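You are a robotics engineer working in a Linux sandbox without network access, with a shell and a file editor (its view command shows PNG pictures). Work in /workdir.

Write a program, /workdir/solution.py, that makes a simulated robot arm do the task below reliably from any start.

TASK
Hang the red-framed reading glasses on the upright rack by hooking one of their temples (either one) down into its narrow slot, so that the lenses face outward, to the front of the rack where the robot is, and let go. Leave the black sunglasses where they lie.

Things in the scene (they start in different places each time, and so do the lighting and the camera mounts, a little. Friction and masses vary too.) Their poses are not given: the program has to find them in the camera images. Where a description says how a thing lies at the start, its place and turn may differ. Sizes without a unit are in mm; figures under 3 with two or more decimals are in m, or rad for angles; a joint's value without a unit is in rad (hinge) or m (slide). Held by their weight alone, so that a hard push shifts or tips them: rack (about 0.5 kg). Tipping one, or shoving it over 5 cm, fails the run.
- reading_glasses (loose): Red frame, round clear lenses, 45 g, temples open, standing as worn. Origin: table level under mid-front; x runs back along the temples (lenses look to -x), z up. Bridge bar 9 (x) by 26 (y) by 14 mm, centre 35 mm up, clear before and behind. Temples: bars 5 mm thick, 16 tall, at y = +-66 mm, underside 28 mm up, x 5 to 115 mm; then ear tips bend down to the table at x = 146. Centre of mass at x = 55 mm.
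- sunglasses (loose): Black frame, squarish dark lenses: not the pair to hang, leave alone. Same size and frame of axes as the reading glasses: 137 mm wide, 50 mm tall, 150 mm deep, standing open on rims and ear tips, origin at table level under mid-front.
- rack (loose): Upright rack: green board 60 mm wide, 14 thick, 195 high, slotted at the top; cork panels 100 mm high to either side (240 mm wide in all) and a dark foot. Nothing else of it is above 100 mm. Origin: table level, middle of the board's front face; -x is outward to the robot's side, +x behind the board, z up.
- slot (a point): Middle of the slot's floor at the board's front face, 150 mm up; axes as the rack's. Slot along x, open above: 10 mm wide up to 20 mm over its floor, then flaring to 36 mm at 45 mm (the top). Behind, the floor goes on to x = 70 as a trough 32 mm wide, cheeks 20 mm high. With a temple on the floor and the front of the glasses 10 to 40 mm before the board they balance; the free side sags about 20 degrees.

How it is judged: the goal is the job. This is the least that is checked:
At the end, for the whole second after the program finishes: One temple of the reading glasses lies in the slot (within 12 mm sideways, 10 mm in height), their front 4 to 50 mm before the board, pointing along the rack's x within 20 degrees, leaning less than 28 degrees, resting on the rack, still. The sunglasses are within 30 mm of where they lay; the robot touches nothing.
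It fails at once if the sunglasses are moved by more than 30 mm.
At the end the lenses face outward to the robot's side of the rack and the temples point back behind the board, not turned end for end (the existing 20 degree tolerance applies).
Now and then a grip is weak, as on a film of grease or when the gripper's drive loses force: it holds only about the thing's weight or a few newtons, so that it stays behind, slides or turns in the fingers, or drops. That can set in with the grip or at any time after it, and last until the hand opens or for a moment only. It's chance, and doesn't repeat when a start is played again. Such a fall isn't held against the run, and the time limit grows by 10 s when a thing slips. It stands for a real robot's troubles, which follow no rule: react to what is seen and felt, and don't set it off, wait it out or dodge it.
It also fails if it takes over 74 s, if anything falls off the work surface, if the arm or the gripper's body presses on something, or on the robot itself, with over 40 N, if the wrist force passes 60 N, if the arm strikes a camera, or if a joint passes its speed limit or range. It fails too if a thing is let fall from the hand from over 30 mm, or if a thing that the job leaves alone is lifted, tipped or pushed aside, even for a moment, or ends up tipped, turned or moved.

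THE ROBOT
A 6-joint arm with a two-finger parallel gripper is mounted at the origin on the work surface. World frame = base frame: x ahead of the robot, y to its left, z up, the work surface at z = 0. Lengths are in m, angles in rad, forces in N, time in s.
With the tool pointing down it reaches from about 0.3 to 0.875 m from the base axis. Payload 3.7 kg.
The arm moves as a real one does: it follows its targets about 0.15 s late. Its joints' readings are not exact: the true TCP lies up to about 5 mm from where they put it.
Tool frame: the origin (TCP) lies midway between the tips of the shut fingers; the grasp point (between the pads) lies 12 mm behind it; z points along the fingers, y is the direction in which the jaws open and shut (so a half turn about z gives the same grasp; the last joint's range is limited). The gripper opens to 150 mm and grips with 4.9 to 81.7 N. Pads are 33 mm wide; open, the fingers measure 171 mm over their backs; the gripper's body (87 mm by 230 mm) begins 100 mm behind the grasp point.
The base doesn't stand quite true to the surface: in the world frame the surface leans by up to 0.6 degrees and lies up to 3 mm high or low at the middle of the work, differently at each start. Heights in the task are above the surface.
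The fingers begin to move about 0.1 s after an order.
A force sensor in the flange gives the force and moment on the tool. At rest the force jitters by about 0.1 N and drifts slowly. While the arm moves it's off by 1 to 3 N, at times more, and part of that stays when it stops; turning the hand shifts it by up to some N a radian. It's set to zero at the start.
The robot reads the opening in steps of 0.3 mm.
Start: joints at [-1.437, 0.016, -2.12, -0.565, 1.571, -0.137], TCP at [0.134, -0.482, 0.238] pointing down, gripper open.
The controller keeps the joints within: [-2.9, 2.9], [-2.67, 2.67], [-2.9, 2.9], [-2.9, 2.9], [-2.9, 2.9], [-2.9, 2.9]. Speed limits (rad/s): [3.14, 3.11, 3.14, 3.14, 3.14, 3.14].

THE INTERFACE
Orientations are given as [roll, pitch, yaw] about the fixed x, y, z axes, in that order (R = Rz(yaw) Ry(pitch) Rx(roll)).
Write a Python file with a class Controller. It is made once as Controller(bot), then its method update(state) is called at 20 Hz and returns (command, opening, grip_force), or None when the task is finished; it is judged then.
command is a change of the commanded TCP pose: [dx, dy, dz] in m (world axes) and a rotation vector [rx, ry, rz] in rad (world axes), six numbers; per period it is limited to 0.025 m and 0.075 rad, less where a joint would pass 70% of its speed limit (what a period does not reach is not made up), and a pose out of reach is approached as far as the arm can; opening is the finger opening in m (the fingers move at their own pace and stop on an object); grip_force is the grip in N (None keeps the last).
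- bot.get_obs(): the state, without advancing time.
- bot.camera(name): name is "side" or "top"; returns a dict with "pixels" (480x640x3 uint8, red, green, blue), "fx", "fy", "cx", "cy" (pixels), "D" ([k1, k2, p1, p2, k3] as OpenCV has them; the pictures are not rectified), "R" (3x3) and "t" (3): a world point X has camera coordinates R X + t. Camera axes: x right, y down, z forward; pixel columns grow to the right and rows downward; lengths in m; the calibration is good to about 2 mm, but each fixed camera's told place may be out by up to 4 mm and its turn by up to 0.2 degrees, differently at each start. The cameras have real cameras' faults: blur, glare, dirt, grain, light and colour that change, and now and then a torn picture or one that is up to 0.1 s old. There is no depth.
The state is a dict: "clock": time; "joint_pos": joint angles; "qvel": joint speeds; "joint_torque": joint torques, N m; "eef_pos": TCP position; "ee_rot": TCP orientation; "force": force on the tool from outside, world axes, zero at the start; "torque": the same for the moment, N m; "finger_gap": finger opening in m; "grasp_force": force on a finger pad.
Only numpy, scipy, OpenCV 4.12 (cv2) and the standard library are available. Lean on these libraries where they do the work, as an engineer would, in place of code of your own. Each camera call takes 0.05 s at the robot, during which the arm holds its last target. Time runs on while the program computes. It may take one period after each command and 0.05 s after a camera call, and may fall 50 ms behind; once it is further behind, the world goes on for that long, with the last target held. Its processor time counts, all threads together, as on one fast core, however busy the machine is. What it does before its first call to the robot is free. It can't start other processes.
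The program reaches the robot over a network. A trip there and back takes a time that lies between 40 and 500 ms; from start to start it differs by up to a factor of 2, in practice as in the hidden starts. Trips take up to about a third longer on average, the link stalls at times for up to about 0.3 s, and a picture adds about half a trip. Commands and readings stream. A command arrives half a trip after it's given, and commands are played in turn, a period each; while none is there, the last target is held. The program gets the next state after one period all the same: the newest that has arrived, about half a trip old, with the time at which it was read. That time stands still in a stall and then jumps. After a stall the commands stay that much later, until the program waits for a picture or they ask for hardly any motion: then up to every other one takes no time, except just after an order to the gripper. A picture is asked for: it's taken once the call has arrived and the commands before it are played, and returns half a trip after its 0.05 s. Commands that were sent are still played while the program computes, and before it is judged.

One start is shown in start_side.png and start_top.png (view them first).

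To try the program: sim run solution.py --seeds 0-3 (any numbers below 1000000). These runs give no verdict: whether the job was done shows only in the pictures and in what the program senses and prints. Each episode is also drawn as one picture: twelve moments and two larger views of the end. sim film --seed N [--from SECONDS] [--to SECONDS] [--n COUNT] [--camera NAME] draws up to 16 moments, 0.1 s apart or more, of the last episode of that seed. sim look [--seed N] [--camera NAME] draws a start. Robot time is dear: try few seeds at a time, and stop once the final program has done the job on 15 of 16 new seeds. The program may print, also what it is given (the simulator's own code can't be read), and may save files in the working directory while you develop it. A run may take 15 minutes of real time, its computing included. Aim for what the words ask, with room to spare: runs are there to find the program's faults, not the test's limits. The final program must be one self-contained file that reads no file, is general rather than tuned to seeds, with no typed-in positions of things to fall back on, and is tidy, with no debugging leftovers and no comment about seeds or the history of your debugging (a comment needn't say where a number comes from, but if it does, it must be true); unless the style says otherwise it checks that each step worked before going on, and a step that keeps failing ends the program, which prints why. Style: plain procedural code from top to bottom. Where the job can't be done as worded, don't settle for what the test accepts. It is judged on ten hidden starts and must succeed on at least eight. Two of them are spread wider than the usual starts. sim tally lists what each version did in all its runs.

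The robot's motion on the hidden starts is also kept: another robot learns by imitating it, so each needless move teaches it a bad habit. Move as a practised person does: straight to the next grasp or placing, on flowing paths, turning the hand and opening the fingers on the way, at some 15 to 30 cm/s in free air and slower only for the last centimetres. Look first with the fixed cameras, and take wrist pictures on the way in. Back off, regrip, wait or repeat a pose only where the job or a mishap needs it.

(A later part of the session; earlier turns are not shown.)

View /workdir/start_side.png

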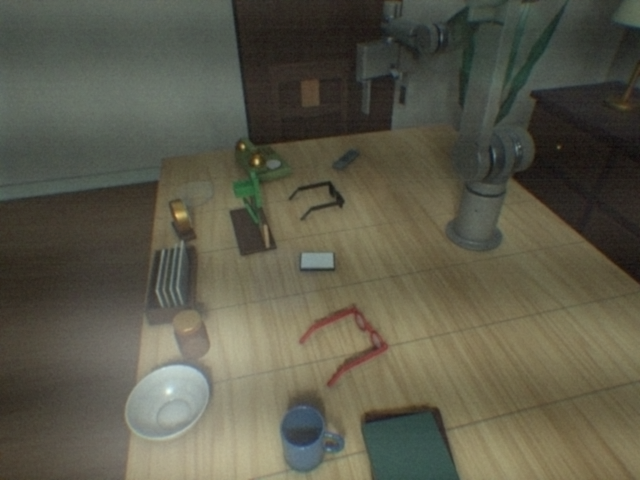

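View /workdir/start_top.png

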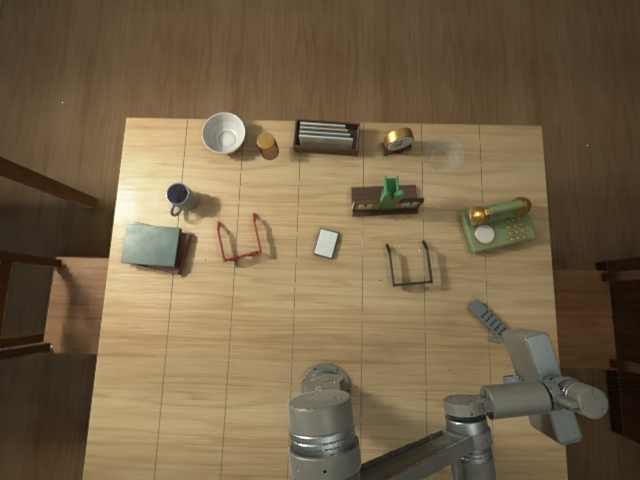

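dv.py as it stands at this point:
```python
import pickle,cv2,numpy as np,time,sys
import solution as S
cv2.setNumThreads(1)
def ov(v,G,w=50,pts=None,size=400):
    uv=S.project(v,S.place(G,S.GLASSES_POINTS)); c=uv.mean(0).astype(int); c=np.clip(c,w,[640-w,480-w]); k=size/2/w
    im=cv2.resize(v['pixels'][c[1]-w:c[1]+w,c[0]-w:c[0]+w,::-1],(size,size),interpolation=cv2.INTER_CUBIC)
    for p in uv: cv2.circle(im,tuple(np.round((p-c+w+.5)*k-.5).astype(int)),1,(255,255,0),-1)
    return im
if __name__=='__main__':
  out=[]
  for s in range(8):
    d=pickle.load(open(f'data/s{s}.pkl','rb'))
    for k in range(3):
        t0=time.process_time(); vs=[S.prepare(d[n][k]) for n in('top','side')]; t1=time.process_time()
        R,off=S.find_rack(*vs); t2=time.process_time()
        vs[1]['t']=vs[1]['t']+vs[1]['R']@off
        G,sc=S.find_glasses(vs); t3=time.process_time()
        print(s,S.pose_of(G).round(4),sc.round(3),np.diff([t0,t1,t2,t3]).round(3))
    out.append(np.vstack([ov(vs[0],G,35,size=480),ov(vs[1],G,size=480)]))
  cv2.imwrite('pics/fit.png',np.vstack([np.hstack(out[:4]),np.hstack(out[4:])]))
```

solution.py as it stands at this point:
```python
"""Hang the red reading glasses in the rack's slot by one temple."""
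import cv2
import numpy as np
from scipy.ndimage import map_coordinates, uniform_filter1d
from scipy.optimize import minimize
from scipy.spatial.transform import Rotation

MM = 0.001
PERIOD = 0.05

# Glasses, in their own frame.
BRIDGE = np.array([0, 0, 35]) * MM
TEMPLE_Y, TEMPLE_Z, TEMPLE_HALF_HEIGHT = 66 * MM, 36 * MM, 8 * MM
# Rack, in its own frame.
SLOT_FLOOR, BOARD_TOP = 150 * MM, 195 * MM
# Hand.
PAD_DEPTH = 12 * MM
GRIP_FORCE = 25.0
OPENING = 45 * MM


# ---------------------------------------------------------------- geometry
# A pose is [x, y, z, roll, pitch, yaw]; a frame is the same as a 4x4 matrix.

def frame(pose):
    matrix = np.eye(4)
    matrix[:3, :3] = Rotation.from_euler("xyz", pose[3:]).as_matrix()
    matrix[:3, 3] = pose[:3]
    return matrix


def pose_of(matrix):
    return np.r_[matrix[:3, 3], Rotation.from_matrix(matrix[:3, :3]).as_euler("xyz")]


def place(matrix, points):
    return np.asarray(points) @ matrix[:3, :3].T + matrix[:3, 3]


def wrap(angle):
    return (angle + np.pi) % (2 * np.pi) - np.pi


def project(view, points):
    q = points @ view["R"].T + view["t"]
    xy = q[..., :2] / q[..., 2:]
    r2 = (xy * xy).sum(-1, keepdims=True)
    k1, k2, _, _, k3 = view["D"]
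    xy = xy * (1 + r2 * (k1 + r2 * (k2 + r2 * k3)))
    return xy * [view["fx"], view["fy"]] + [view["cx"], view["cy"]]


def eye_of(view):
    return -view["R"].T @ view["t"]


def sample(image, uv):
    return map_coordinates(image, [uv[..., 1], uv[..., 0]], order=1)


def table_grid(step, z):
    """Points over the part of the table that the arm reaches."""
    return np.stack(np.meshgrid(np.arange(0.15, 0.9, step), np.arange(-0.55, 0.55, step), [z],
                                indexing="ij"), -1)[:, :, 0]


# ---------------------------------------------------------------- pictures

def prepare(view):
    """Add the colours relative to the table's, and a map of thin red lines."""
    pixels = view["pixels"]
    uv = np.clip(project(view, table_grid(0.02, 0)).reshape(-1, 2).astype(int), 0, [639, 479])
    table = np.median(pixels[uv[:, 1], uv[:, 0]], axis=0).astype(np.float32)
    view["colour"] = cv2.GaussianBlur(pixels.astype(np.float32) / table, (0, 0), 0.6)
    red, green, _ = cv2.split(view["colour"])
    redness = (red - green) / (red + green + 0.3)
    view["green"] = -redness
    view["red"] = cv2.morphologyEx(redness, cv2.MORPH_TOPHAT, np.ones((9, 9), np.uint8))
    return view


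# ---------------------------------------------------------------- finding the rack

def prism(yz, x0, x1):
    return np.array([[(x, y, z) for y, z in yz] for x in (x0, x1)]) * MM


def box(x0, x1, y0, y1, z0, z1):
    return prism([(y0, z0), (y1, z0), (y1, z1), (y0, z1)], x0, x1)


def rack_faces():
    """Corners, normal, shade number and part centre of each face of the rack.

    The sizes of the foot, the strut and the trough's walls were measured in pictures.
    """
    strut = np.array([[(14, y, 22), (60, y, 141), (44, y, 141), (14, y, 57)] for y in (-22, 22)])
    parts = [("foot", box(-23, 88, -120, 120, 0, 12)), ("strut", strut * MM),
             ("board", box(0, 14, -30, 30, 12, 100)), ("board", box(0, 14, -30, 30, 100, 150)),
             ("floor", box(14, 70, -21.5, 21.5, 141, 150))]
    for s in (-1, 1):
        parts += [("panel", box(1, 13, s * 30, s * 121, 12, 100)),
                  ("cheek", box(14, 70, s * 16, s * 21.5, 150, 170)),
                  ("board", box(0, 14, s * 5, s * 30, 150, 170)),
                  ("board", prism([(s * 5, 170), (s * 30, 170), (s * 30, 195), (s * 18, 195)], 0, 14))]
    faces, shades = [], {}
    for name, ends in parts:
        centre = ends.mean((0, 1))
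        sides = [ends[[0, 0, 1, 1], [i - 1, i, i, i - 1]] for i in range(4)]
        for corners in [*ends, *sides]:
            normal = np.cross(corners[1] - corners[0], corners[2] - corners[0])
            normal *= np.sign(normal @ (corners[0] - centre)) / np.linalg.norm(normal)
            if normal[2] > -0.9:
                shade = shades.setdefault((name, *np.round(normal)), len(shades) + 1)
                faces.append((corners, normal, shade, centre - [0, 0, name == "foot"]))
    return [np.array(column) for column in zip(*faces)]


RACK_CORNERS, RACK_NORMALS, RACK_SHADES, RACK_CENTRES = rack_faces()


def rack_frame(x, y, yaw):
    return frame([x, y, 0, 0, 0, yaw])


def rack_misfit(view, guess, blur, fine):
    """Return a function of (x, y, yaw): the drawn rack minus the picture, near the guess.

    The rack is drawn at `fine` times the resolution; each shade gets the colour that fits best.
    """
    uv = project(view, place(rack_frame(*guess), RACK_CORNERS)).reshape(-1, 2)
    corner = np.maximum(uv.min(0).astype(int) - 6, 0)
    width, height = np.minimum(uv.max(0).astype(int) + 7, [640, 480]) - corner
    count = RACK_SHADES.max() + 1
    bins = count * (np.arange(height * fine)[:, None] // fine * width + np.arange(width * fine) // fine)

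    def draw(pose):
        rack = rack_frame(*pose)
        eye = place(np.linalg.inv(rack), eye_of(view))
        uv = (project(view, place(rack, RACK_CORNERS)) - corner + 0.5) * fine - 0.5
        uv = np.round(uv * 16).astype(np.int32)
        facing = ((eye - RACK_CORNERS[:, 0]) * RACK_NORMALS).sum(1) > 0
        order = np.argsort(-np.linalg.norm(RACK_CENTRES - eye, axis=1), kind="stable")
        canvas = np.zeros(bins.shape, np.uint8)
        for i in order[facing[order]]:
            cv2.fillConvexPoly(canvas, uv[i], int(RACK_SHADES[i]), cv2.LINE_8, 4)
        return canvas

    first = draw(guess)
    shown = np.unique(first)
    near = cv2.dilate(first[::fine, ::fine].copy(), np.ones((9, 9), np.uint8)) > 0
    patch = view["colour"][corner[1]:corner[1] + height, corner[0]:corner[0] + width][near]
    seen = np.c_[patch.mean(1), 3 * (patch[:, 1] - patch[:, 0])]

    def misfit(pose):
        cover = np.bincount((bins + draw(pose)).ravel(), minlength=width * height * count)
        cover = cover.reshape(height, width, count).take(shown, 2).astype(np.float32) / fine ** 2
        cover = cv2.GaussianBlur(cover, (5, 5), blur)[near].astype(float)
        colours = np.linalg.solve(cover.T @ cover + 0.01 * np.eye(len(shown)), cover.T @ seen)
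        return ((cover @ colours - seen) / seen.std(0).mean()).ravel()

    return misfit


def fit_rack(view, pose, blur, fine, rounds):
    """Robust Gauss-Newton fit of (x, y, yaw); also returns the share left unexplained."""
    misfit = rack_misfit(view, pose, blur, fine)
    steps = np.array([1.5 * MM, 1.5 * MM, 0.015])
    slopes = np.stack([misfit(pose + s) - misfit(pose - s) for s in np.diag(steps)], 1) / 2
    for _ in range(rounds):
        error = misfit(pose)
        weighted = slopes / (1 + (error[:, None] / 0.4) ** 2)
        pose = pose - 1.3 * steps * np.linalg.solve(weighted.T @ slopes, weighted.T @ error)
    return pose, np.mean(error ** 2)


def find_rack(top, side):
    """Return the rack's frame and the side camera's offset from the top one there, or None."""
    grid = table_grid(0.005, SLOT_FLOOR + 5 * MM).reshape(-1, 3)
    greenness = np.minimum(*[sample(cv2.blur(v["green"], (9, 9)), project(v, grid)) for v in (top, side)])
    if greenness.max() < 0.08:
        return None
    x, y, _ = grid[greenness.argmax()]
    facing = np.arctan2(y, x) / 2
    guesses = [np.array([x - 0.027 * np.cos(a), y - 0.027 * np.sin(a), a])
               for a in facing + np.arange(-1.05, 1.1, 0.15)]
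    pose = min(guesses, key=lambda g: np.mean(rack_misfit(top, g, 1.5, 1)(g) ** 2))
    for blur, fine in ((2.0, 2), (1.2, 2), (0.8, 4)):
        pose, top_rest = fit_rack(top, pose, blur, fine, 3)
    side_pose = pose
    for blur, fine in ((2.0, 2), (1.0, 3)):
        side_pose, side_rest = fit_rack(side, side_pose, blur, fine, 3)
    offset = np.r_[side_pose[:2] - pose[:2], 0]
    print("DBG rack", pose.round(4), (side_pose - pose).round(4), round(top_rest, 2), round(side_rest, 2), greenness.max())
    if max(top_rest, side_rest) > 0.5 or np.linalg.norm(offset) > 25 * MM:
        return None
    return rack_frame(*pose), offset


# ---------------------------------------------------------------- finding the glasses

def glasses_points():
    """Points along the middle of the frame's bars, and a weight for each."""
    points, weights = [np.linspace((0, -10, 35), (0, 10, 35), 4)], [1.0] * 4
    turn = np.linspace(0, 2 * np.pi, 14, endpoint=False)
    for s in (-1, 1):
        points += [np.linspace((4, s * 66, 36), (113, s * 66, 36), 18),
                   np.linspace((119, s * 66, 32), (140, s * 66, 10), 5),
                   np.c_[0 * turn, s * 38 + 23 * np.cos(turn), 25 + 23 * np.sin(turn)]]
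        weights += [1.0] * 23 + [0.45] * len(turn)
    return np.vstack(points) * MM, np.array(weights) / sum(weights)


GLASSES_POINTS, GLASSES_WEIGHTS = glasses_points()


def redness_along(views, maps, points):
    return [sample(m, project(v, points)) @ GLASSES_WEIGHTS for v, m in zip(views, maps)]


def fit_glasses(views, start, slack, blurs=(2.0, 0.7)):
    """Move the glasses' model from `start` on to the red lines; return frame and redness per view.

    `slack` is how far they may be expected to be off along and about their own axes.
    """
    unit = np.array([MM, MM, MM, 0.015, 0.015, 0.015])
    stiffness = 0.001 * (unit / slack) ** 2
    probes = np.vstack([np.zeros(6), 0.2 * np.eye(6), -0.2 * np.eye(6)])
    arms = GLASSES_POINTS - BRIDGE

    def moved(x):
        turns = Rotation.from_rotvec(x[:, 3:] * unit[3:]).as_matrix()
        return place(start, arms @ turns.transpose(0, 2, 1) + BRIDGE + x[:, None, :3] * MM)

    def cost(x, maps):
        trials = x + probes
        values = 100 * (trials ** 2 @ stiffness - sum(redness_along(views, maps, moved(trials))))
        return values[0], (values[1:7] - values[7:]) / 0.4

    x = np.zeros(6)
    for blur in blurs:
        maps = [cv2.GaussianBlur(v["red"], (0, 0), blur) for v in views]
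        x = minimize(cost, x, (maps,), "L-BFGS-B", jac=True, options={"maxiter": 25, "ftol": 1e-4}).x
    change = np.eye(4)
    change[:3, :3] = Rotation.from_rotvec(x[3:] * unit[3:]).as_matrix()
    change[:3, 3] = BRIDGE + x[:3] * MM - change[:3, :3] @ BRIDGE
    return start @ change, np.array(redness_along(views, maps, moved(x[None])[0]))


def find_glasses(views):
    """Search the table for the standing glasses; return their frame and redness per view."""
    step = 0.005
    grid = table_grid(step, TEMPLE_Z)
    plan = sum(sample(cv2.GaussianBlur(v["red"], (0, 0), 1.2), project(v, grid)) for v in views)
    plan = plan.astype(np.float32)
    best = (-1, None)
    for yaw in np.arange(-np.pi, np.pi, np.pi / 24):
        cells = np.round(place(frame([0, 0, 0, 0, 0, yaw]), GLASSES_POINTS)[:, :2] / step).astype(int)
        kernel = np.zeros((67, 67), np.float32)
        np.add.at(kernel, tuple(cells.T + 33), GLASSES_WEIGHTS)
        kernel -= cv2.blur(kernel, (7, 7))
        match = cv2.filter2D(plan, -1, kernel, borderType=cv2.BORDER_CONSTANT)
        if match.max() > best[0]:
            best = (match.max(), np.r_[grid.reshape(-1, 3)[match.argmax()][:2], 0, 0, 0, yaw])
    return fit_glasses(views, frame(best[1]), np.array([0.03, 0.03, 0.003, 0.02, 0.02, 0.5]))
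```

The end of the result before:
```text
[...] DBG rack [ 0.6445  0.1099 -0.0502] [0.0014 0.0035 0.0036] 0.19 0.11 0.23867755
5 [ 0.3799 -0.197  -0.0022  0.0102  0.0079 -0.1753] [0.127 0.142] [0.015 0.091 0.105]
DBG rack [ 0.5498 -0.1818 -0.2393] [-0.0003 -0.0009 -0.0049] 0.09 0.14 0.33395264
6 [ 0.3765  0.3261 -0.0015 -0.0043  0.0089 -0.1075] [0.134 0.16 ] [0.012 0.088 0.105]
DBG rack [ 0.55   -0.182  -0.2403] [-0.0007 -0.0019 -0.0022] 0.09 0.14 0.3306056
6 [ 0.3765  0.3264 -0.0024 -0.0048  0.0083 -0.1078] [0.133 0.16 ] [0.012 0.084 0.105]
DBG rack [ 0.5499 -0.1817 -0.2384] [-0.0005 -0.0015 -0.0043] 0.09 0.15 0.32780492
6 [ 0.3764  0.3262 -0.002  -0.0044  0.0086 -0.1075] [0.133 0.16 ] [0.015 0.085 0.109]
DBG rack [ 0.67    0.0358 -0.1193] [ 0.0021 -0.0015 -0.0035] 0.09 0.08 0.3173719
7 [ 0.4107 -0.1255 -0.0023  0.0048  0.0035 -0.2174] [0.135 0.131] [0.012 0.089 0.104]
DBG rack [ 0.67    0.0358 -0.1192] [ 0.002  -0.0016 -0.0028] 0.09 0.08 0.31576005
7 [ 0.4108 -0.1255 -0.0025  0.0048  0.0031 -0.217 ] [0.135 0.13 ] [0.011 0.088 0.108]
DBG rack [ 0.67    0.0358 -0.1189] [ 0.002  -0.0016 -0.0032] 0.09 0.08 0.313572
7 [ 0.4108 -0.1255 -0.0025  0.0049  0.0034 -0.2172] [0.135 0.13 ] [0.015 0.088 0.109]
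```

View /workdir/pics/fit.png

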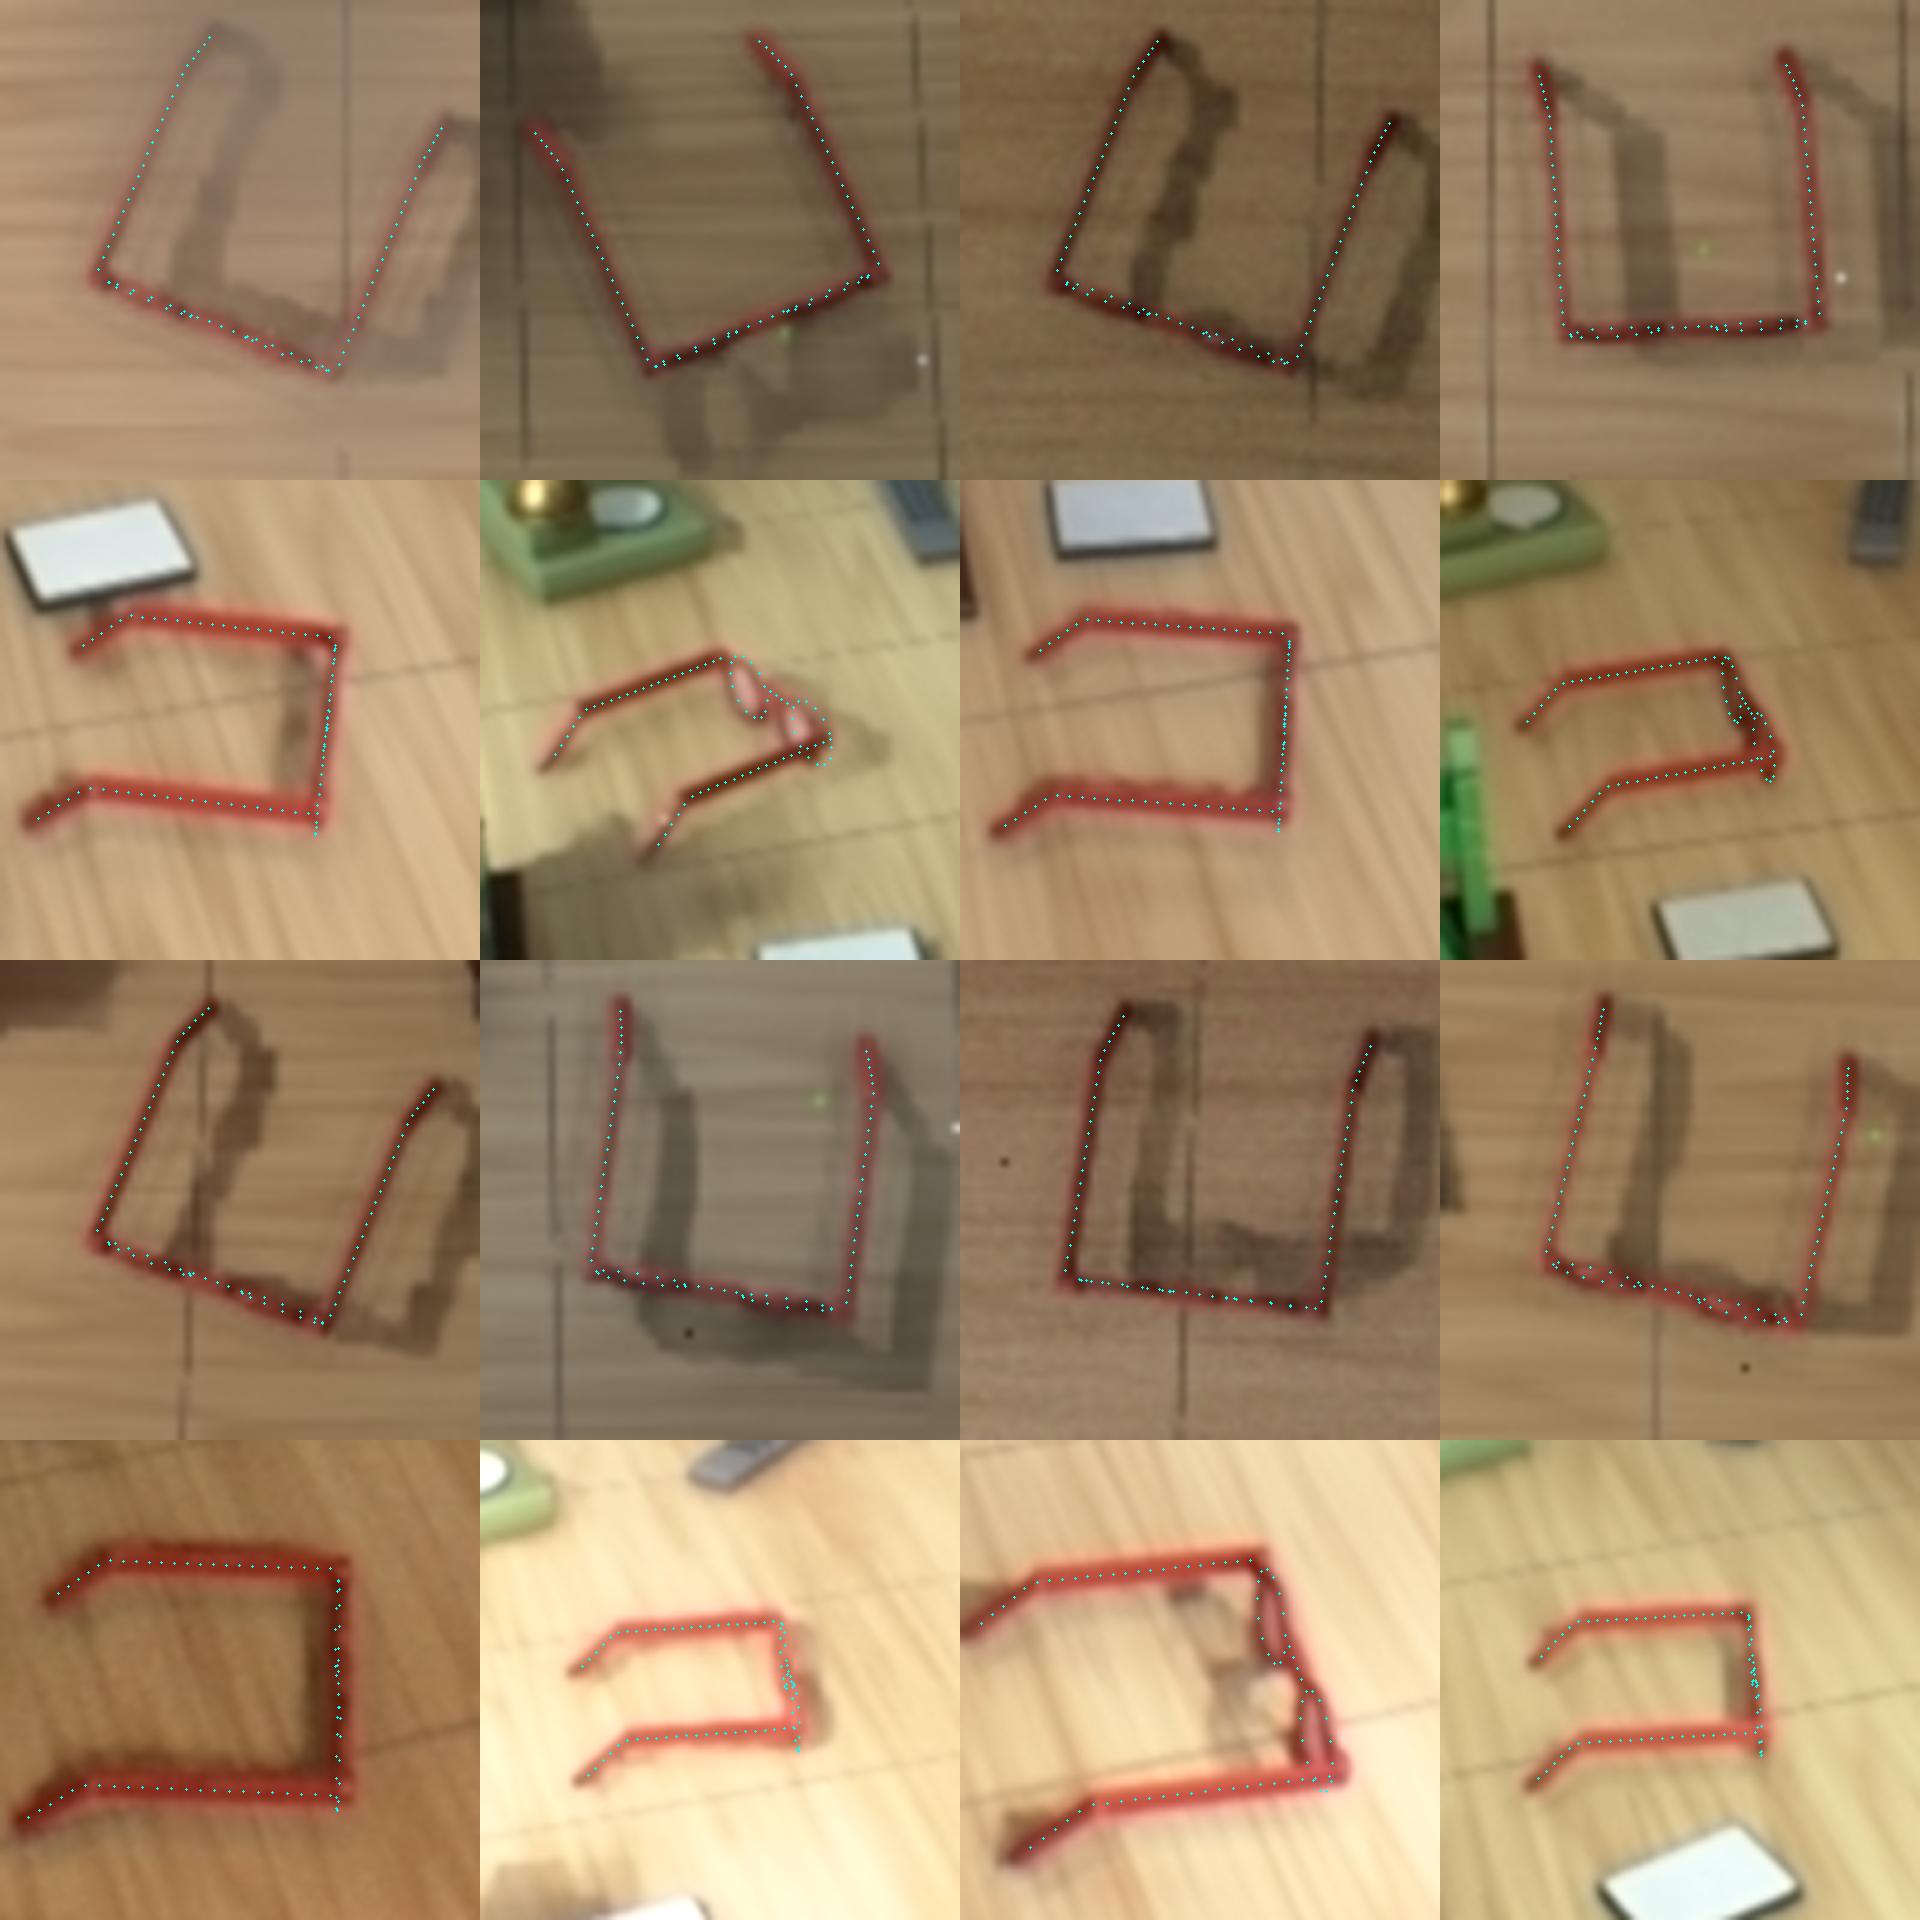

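```bash
cd /workdir; cat > t.py <<'E'
import pickle,cv2,numpy as np
import solution as S
for s in range(8):
    d=pickle.load(open(f'data/s{s}.pkl','rb'))
    for n in('top','side'):
        g=[cv2.GaussianBlur(v['pixels'].astype(np.float32).mean(2),(0,0),1) for v in d[n]]
        print(s,n,[np.abs(g[i]-g[i-1]).mean().round(2) for i in range(3)])
d=pickle.load(open(f'data/s2.pkl','rb'))
a=[v['pixels'][...,::-1] for v in d['top']]
cv2.imwrite('pics/t.png',np.hstack([a[1],np.clip(128+4*(a[1].astype(int)-a[0]),0,255).astype(np.uint8)]))
for s,p in((0,[.6831,.1449,.178]),(1,[.7102,-.0117,-.088])):
    d=pickle.load(open(f'data/s{s}.pkl','rb'))
    v=S.prepare(d['top'][0]); p=np.array(p)
    for da in(-.3,-.15,-.05,0,.05,.15,.3):
        q=p+[0,0,da]; o=[np.mean(S.rack_misfit(v,q,1.5,1)(q)**2)]
        for k in range(3): q,r=S.fit_rack(v,q,1.2,2,4); o+=[q.round(4),round(r,3)]
        print(s,da,*o)
E
python3 t.py
```

View /workdir/pics/t.png

```text
0 top [np.float32(0.12), np.float32(0.12), np.float32(0.12)]
0 side [np.float32(0.15), np.float32(0.15), np.float32(0.14)]
1 top [np.float32(0.15), np.float32(0.15), np.float32(0.15)]
1 side [np.float32(4.07), np.float32(3.93), np.float32(2.44)]
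2 top [np.float32(1.53), np.float32(1.52), np.float32(2.2)]
2 side [np.float32(0.4), np.float32(0.37), np.float32(0.18)]
3 top [np.float32(0.54), np.float32(0.53), np.float32(0.36)]
3 side [np.float32(0.3), np.float32(0.31), np.float32(0.3)]
4 top [np.float32(0.66), np.float32(1.61), np.float32(1.0)]
4 side [np.float32(2.28), np.float32(1.67), np.float32(2.96)]
5 top [np.float32(0.12), np.float32(0.12), np.float32(0.12)]
5 side [np.float32(0.72), np.float32(0.7), np.float32(0.82)]
6 top [np.float32(3.56), np.float32(3.05), np.float32(1.57)]
6 side [np.float32(3.51), np.float32(0.56), np.float32(3.12)]
7 top [np.float32(0.7), np.float32(0.75), np.float32(0.42)]
7 side [np.float32(3.71), np.float32(3.66), np.float32(0.29)]
0 -0.3 0.3825719576881688 [ 0.6844  0.146  -0.0699] 0.329 [ 0.6849  0.1463 -0.0056] 0.281 [0.6842 0.1466 0.0428] 0.233
0 -0.15 0.2481941431582955 [0.6833 0.146  0.0893] 0.182 [0.6826 0.1451 0.1464] 0.119 [0.6825 0.1446 0.1734] 0.104
0 -0.05 0.13167334403157485 [0.6826 0.1446 0.1703] 0.105 [0.6824 0.1446 0.1719] 0.104 [0.6824 0.1445 0.1726] 0.103
0 0 0.1112451355925634 [0.6824 0.1446 0.1716] 0.103 [0.6825 0.1446 0.1731] 0.104 [0.6825 0.1445 0.1743] 0.103
0 0.05 0.13384007928070846 [0.6821 0.1445 0.1721] 0.103 [0.6825 0.1445 0.174 ] 0.103 [0.6825 0.1445 0.1742] 0.103
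0 0.15 0.2693706684501958 [0.6818 0.1443 0.2285] 0.147 [0.6821 0.1444 0.1797] 0.103 [0.6824 0.1446 0.1743] 0.103
0 0.3 0.41796124728751477 [0.6844 0.143  0.4097] 0.34 [0.6838 0.1438 0.2932] 0.215 [0.6822 0.1444 0.2164] 0.126
1 -0.3 0.42380851259822055 [ 0.7105 -0.0097 -0.3554] 0.371 [ 0.7102 -0.0094 -0.3166] 0.341 [ 0.7101 -0.0094 -0.2889] 0.323
1 -0.15 0.31330758201651604 [ 0.7101 -0.0104 -0.2195] 0.281 [ 0.7095 -0.0097 -0.2029] 0.264 [ 0.7095 -0.0103 -0.1744] 0.255
1 -0.05 0.26145474481785724 [ 0.7101 -0.0109 -0.13  ] 0.242 [ 0.7099 -0.0106 -0.1234] 0.239 [ 0.71   -0.0107 -0.1208] 0.239
1 0 0.25164234701978067 [ 0.7098 -0.0111 -0.0982] 0.238 [ 0.7098 -0.0109 -0.1023] 0.237 [ 0.7099 -0.0108 -0.1047] 0.238
1 0.05 0.27539056784827526 [ 0.7095 -0.0114 -0.0834] 0.241 [ 0.7097 -0.0111 -0.0955] 0.236 [ 0.7099 -0.0108 -0.1061] 0.238
1 0.15 0.3533294233980995 [ 0.71   -0.0127  0.0371] 0.314 [ 0.7104 -0.013   0.0169] 0.3 [ 0.7101 -0.0129 -0.0028] 0.284
1 0.3 0.4419593844684954 [ 0.7103 -0.0131  0.1966] 0.42 [ 0.7101 -0.0137  0.1705] 0.391 [ 0.7107 -0.0149  0.1718] 0.382
```

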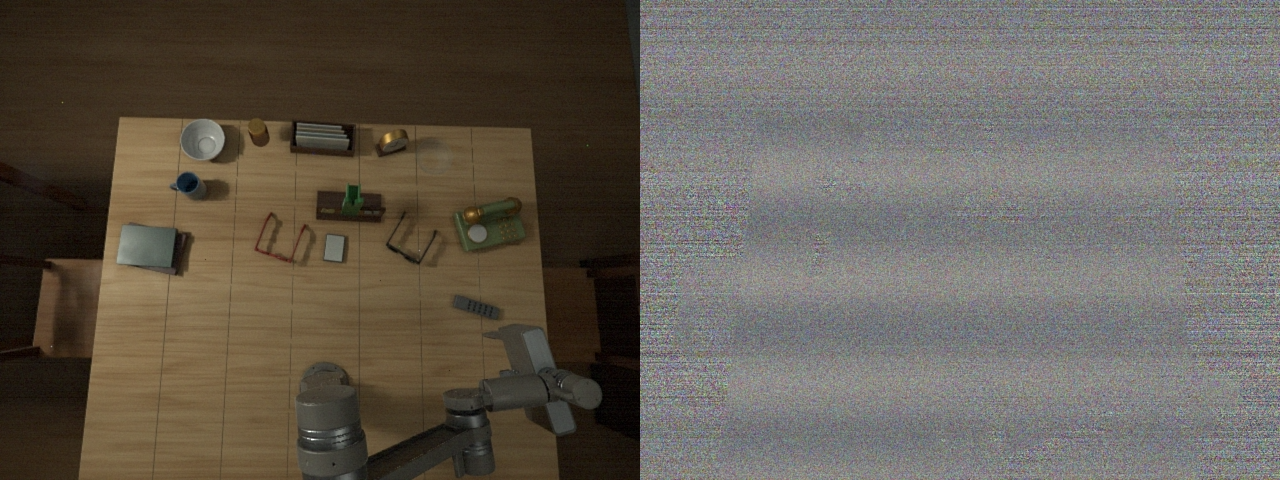

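```bash
cd /workdir; python3 - <<'E'
s=open('solution.py').read()
a=s.index("def rack_frame"); b=s.index("# ---------------------------------------------------------------- finding the glasses")
s=s[:a]+'''def rack_frame(x, y, yaw):
    """The rack's frame, given the middle of its green part and its heading."""
    return frame([x - GREEN_MIDDLE * np.cos(yaw), y - GREEN_MIDDLE * np.sin(yaw), 0, 0, 0, yaw])


def rack_misfit(view, guess, blur, fine):
    """Return a function of (x, y, yaw): how badly the drawn rack matches the picture near the guess.

    The rack is drawn at `fine` times the resolution; each shade gets the colour that fits best,
    and the background a smooth shading.
    """
    uv = project(view, place(rack_frame(*guess), RACK_CORNERS)).reshape(-1, 2)
    corner = np.maximum(uv.min(0).astype(int) - 6, 0)
    width, height = np.minimum(uv.max(0).astype(int) + 7, [640, 480]) - corner
    count = RACK_SHADES.max() + 1
    bins = count * (np.arange(height * fine)[:, None] // fine * width + np.arange(width * fine) // fine)

    def draw(pose):
        rack = rack_frame(*pose)
        eye = place(np.linalg.inv(rack), eye_of(view))
        uv = (project(view, place(rack, RACK_CORNERS)) - corner + 0.5) * fine - 0.5
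        uv = np.round(uv * 16).astype(np.int32)
        facing = ((eye - RACK_CORNERS[:, 0]) * RACK_NORMALS).sum(1) > 0
        order = np.argsort(-np.linalg.norm(RACK_CENTRES - eye, axis=1), kind="stable")
        canvas = np.zeros(bins.shape, np.uint8)
        for i in order[facing[order]]:
            cv2.fillConvexPoly(canvas, uv[i], int(RACK_SHADES[i]), cv2.LINE_8, 4)
        return canvas

    first = draw(guess)
    shown = np.unique(first)
    near = cv2.dilate(first[::fine, ::fine].copy(), np.ones((9, 9), np.uint8)) > 0
    patch = view["colour"][corner[1]:corner[1] + height, corner[0]:corner[0] + width][near]
    seen = np.c_[patch.mean(1), 4 * (patch[:, 1] - patch[:, 0])]
    seen = seen / seen.std(0).mean()
    v, u = np.array(np.nonzero(near)) / [[height], [width]] * 2 - 1
    shading = np.c_[u, v, u * v, u * u, v * v]

    def misfit(pose):
        cover = np.bincount((bins + draw(pose)).ravel(), minlength=width * height * count)
        cover = cover.reshape(height, width, count).take(shown, 2).astype(np.float32) / fine ** 2
        cover = cv2.GaussianBlur(cover, (5, 5), blur)[near]
        cover = np.hstack([cover, cover[:, :1] * shading])
        colours = np.linalg.solve(cover.T @ cover + 0.01 * np.eye(cover.shape[1]), cover.T @ seen)
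        return np.mean(np.log1p(4 * (cover @ colours - seen) ** 2)) / 4

    return misfit


def fit_rack(view, pose, reach, blur, fine):
    """Refine (x, y, yaw) within about `reach`; also returns the misfit that is left."""
    misfit = rack_misfit(view, pose, blur, fine)
    unit = reach * np.array([1, 1, 15])
    simplex = np.vstack([np.zeros(3), np.eye(3)]) - 0.25
    best = minimize(lambda x: misfit(pose + x * unit), np.zeros(3), method="Nelder-Mead",
                    options={"initial_simplex": simplex, "xatol": 0.1, "fatol": 1, "maxfev": 80})
    return pose + best.x * unit, best.fun


def find_rack(top, side):
    """Return the rack's frame and the side camera's offset from the top one there, or None."""
    grid = table_grid(0.005, SLOT_FLOOR).reshape(-1, 3)
    greenness = np.minimum(*[sample(cv2.blur(v["green"], (11, 11)), project(v, grid)) for v in (top, side)])
    x, y, _ = grid[greenness.argmax()]
    guesses = [np.array([x, y, yaw]) for yaw in np.arange(-1.2, 1.25, 0.12)]
    pose = min(guesses, key=lambda g: rack_misfit(top, g, 1.5, 1)(g))
    print("DBG guess", pose)
    pose, _ = fit_rack(top, pose, 8 * MM, 1.5, 2)
    pose, top_misfit = fit_rack(top, pose, 2.5 * MM, 0.8, 4)
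    side_pose, side_misfit = fit_rack(side, pose, 6 * MM, 1.0, 3)
    offset = np.r_[side_pose[:2] - pose[:2], 0]
    print("DBG rack", pose.round(4), (side_pose - pose).round(4), round(top_misfit, 3), round(side_misfit, 3), greenness.max())
    if greenness.max() < 0.08 or max(top_misfit, side_misfit) > 0.25 or np.linalg.norm(offset) > 25 * MM:
        return None
    return rack_frame(*pose[:2], (pose[2] + side_pose[2]) / 2), offset


'''+s[b:]
s=s.replace("# Hand.","GREEN_MIDDLE = 30 * MM\n# Hand.").replace("s * 38 + 23 * np.cos(turn), 25 + 23 * np.sin(turn)","s * 36 + 22 * np.cos(turn), 25 + 22 * np.sin(turn)")
open('solution.py','w').write(s)
E
export OMP_NUM_THREADS=1 OPENBLAS_NUM_THREADS=1; python3 dv.py
```

```text
DBG guess [0.725 0.155 0.24 ]
DBG rack [0.7124 0.1502 0.1722] [-0.0049  0.0007  0.0018] 0.056 0.04 0.26655838
0 [ 0.4506  0.1831  0.0022  0.0074 -0.0014 -0.3829] [0.061 0.163] [0.024 0.189 0.119]
DBG guess [0.725 0.155 0.24 ]
DBG rack [0.7123 0.1502 0.1738] [-0.0051 -0.0001  0.0011] 0.056 0.04 0.26661187
0 [ 0.4506  0.1833  0.0017  0.0075 -0.0011 -0.3822] [0.061 0.163] [0.024 0.307 0.178]
DBG guess [0.725 0.155 0.24 ]
DBG rack [0.7125 0.1501 0.1758] [-0.0049 -0.0002 -0.0001] 0.056 0.039 0.26662517
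0 [ 0.4505  0.1833  0.0016  0.007  -0.0012 -0.3824] [0.061 0.163] [0.036 0.403 0.137]
DBG guess [ 0.75  -0.015 -0.12 ]
DBG rack [ 0.7397 -0.0144 -0.092 ] [ 0.004  -0.     -0.0019] 0.062 0.055 0.2495872
1 [ 0.4903 -0.2351  0.0027  0.01   -0.0022  0.3779] [0.136 0.117] [0.016 0.242 0.16 ]
DBG guess [ 0.75  -0.015 -0.12 ]
DBG rack [ 0.7402 -0.014  -0.0985] [ 0.0036 -0.0002  0.0047] 0.062 0.053 0.24956396
1 [ 0.4904 -0.235   0.0027  0.0111 -0.0019  0.3765] [0.136 0.118] [0.012 0.153 0.107]
DBG guess [ 0.75  -0.015 -0.12 ]
DBG rack [ 0.7396 -0.0142 -0.0905] [ 0.0044  0.001  -0.0022] 0.062 0.053 0.24964988
1 [ 0.4902 -0.235   0.0034  0.0111 -0.0028  0.3779] [0.136 0.117] [0.015 0.174 0.109]
DBG guess [ 6.50000000e-01 -8.00000000e-02 -1.11022302e-15]
DBG rack [ 0.6432 -0.0813 -0.0358] [ 0.0025  0.0139 -0.0102] 0.044 0.048 0.3107648
2 [ 0.4595  0.1888  0.0054  0.0171 -0.0075 -0.3261] [0.112 0.149] [0.012 0.176 0.113]
DBG guess [ 6.55000000e-01 -8.00000000e-02 -1.11022302e-15]
DBG rack [ 0.6433 -0.0811 -0.033 ] [ 0.0028  0.0121 -0.009 ] 0.047 0.048 0.2932438
2 [ 0.4593  0.1894  0.0045  0.0164 -0.0042 -0.3263] [0.113 0.151] [0.011 0.164 0.108]
DBG guess [ 6.50000000e-01 -8.00000000e-02 -1.11022302e-15]
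DBG rack [ 0.6432 -0.0814 -0.0394] [ 0.0025  0.0125 -0.0082] 0.044 0.048 0.30364975
2 [ 0.4596  0.1894  0.0047  0.0165 -0.0045 -0.3286] [0.112 0.15 ] [0.013 0.178 0.111]
DBG guess [ 6.70000000e-01  3.00000000e-02 -1.11022302e-15]
DBG rack [ 0.6672  0.0302 -0.0351] [ 0.0004  0.0032 -0.005 ] 0.055 0.038 0.23767035
3 [ 4.339e-01 -2.221e-01 -2.000e-04  2.100e-03  5.000e-03  6.650e-02] [0.13  0.153] [0.013 0.199 0.106]
DBG guess [ 6.70000000e-01  3.00000000e-02 -1.11022302e-15]
DBG rack [ 0.6674  0.0304 -0.0346] [-0.0001  0.0031 -0.0098] 0.056 0.037 0.23791333
3 [ 4.339e-01 -2.222e-01 -4.000e-04  1.700e-03  3.800e-03  6.700e-02] [0.131 0.153] [0.013 0.145 0.108]
DBG guess [ 6.70000000e-01  3.00000000e-02 -1.11022302e-15]
DBG rack [ 0.6674  0.0302 -0.0348] [ 0.0001  0.0031 -0.0047] 0.055 0.038 0.23636383
3 [ 4.339e-01 -2.221e-01 -3.000e-04  1.900e-03  4.000e-03  6.680e-02] [0.131 0.153] [0.014 0.148 0.104]
DBG guess [ 6.95000000e-01  7.00000000e-02 -1.11022302e-15]
DBG rack [ 0.6893  0.0689 -0.0364] [0.0054 0.0059 0.0012] 0.049 0.045 0.26664707
4 [ 0.4916  0.3184  0.0037  0.0006  0.0075 -0.338 ] [0.143 0.183] [0.012 0.172 0.102]
DBG guess [ 6.95000000e-01  7.00000000e-02 -1.11022302e-15]
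DBG rack [ 0.6895  0.0689 -0.0377] [ 0.0051  0.0064 -0.0033] 0.05 0.046 0.2707742
4 [ 4.920e-01  3.182e-01  3.800e-03  4.000e-04  6.000e-03 -3.377e-01] [0.143 0.181] [0.011 0.166 0.103]
DBG guess [ 6.95000000e-01  7.00000000e-02 -1.11022302e-15]
DBG rack [ 0.6896  0.0689 -0.037 ] [ 0.005  0.007 -0.001] 0.049 0.046 0.26661915
4 [ 0.4921  0.3177  0.0042  0.0005  0.0064 -0.3353] [0.143 0.179] [0.014 0.167 0.102]
DBG guess [ 6.80000000e-01  1.10000000e-01 -1.11022302e-15]
DBG rack [ 0.6753  0.1093 -0.0328] [ 0.0017  0.0064 -0.0067] 0.053 0.041 0.23147906
5 [ 0.38   -0.1966 -0.0004  0.0119  0.0053 -0.1765] [0.128 0.142] [0.012 0.195 0.107]
DBG guess [ 6.80000000e-01  1.10000000e-01 -1.11022302e-15]
DBG rack [ 0.6756  0.1093 -0.0328] [ 0.0014  0.0066 -0.0063] 0.054 0.041 0.23193085
5 [ 0.3801 -0.1967 -0.0006  0.0118  0.0035 -0.1751] [0.127 0.142] [0.011 0.18  0.107]
DBG guess [ 6.80000000e-01  1.10000000e-01 -1.11022302e-15]
DBG rack [ 0.6758  0.1091 -0.038 ] [ 0.0009  0.006  -0.0026] 0.053 0.041 0.23395064
5 [ 0.3802 -0.1968 -0.0009  0.0112  0.004  -0.1752] [0.127 0.142] [0.014 0.162 0.101]
DBG guess [ 0.58 -0.19 -0.24]
DBG rack [ 0.5789 -0.1882 -0.2405] [-0.0005 -0.0016 -0.0133] 0.045 0.057 0.32699066
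6 [ 0.3763  0.3262 -0.0023 -0.0052  0.006  -0.1055] [0.134 0.161] [0.012 0.14  0.102]
DBG guess [ 0.58 -0.19 -0.24]
DBG rack [ 0.579  -0.1885 -0.2391] [-0.0007 -0.0014 -0.0127] 0.044 0.057 0.32684746
6 [ 0.3766  0.3261 -0.0022 -0.0049  0.0068 -0.106 ] [0.132 0.161] [0.012 0.141 0.103]
DBG guess [ 0.58 -0.19 -0.24]
DBG rack [ 0.5787 -0.1885 -0.2381] [-0.0005 -0.0014 -0.0147] 0.045 0.057 0.32408276
6 [ 0.3764  0.326  -0.0022 -0.0046  0.0059 -0.1053] [0.133 0.161] [0.015 0.141 0.102]
DBG guess [ 0.705  0.03  -0.12 ]
DBG rack [ 0.6997  0.0325 -0.1223] [ 0.002  -0.0016 -0.0067] 0.041 0.041 0.31125006
7 [ 0.4106 -0.1251 -0.002   0.0049  0.0069 -0.2208] [0.136 0.132] [0.011 0.162 0.105]
DBG guess [ 0.705  0.03  -0.12 ]
DBG rack [ 0.6997  0.0325 -0.1223] [ 0.002  -0.0015 -0.0045] 0.041 0.041 0.30965436
7 [ 0.4107 -0.1252 -0.002   0.0049  0.0062 -0.2203] [0.135 0.131] [0.012 0.163 0.104]
DBG guess [ 0.705  0.03  -0.12 ]
DBG rack [ 0.6996  0.0324 -0.1267] [ 0.0024 -0.0016  0.0011] 0.04 0.041 0.3074611
7 [ 0.4106 -0.1251 -0.002   0.0049  0.0069 -0.2205] [0.135 0.131] [0.015 0.153 0.107]
```

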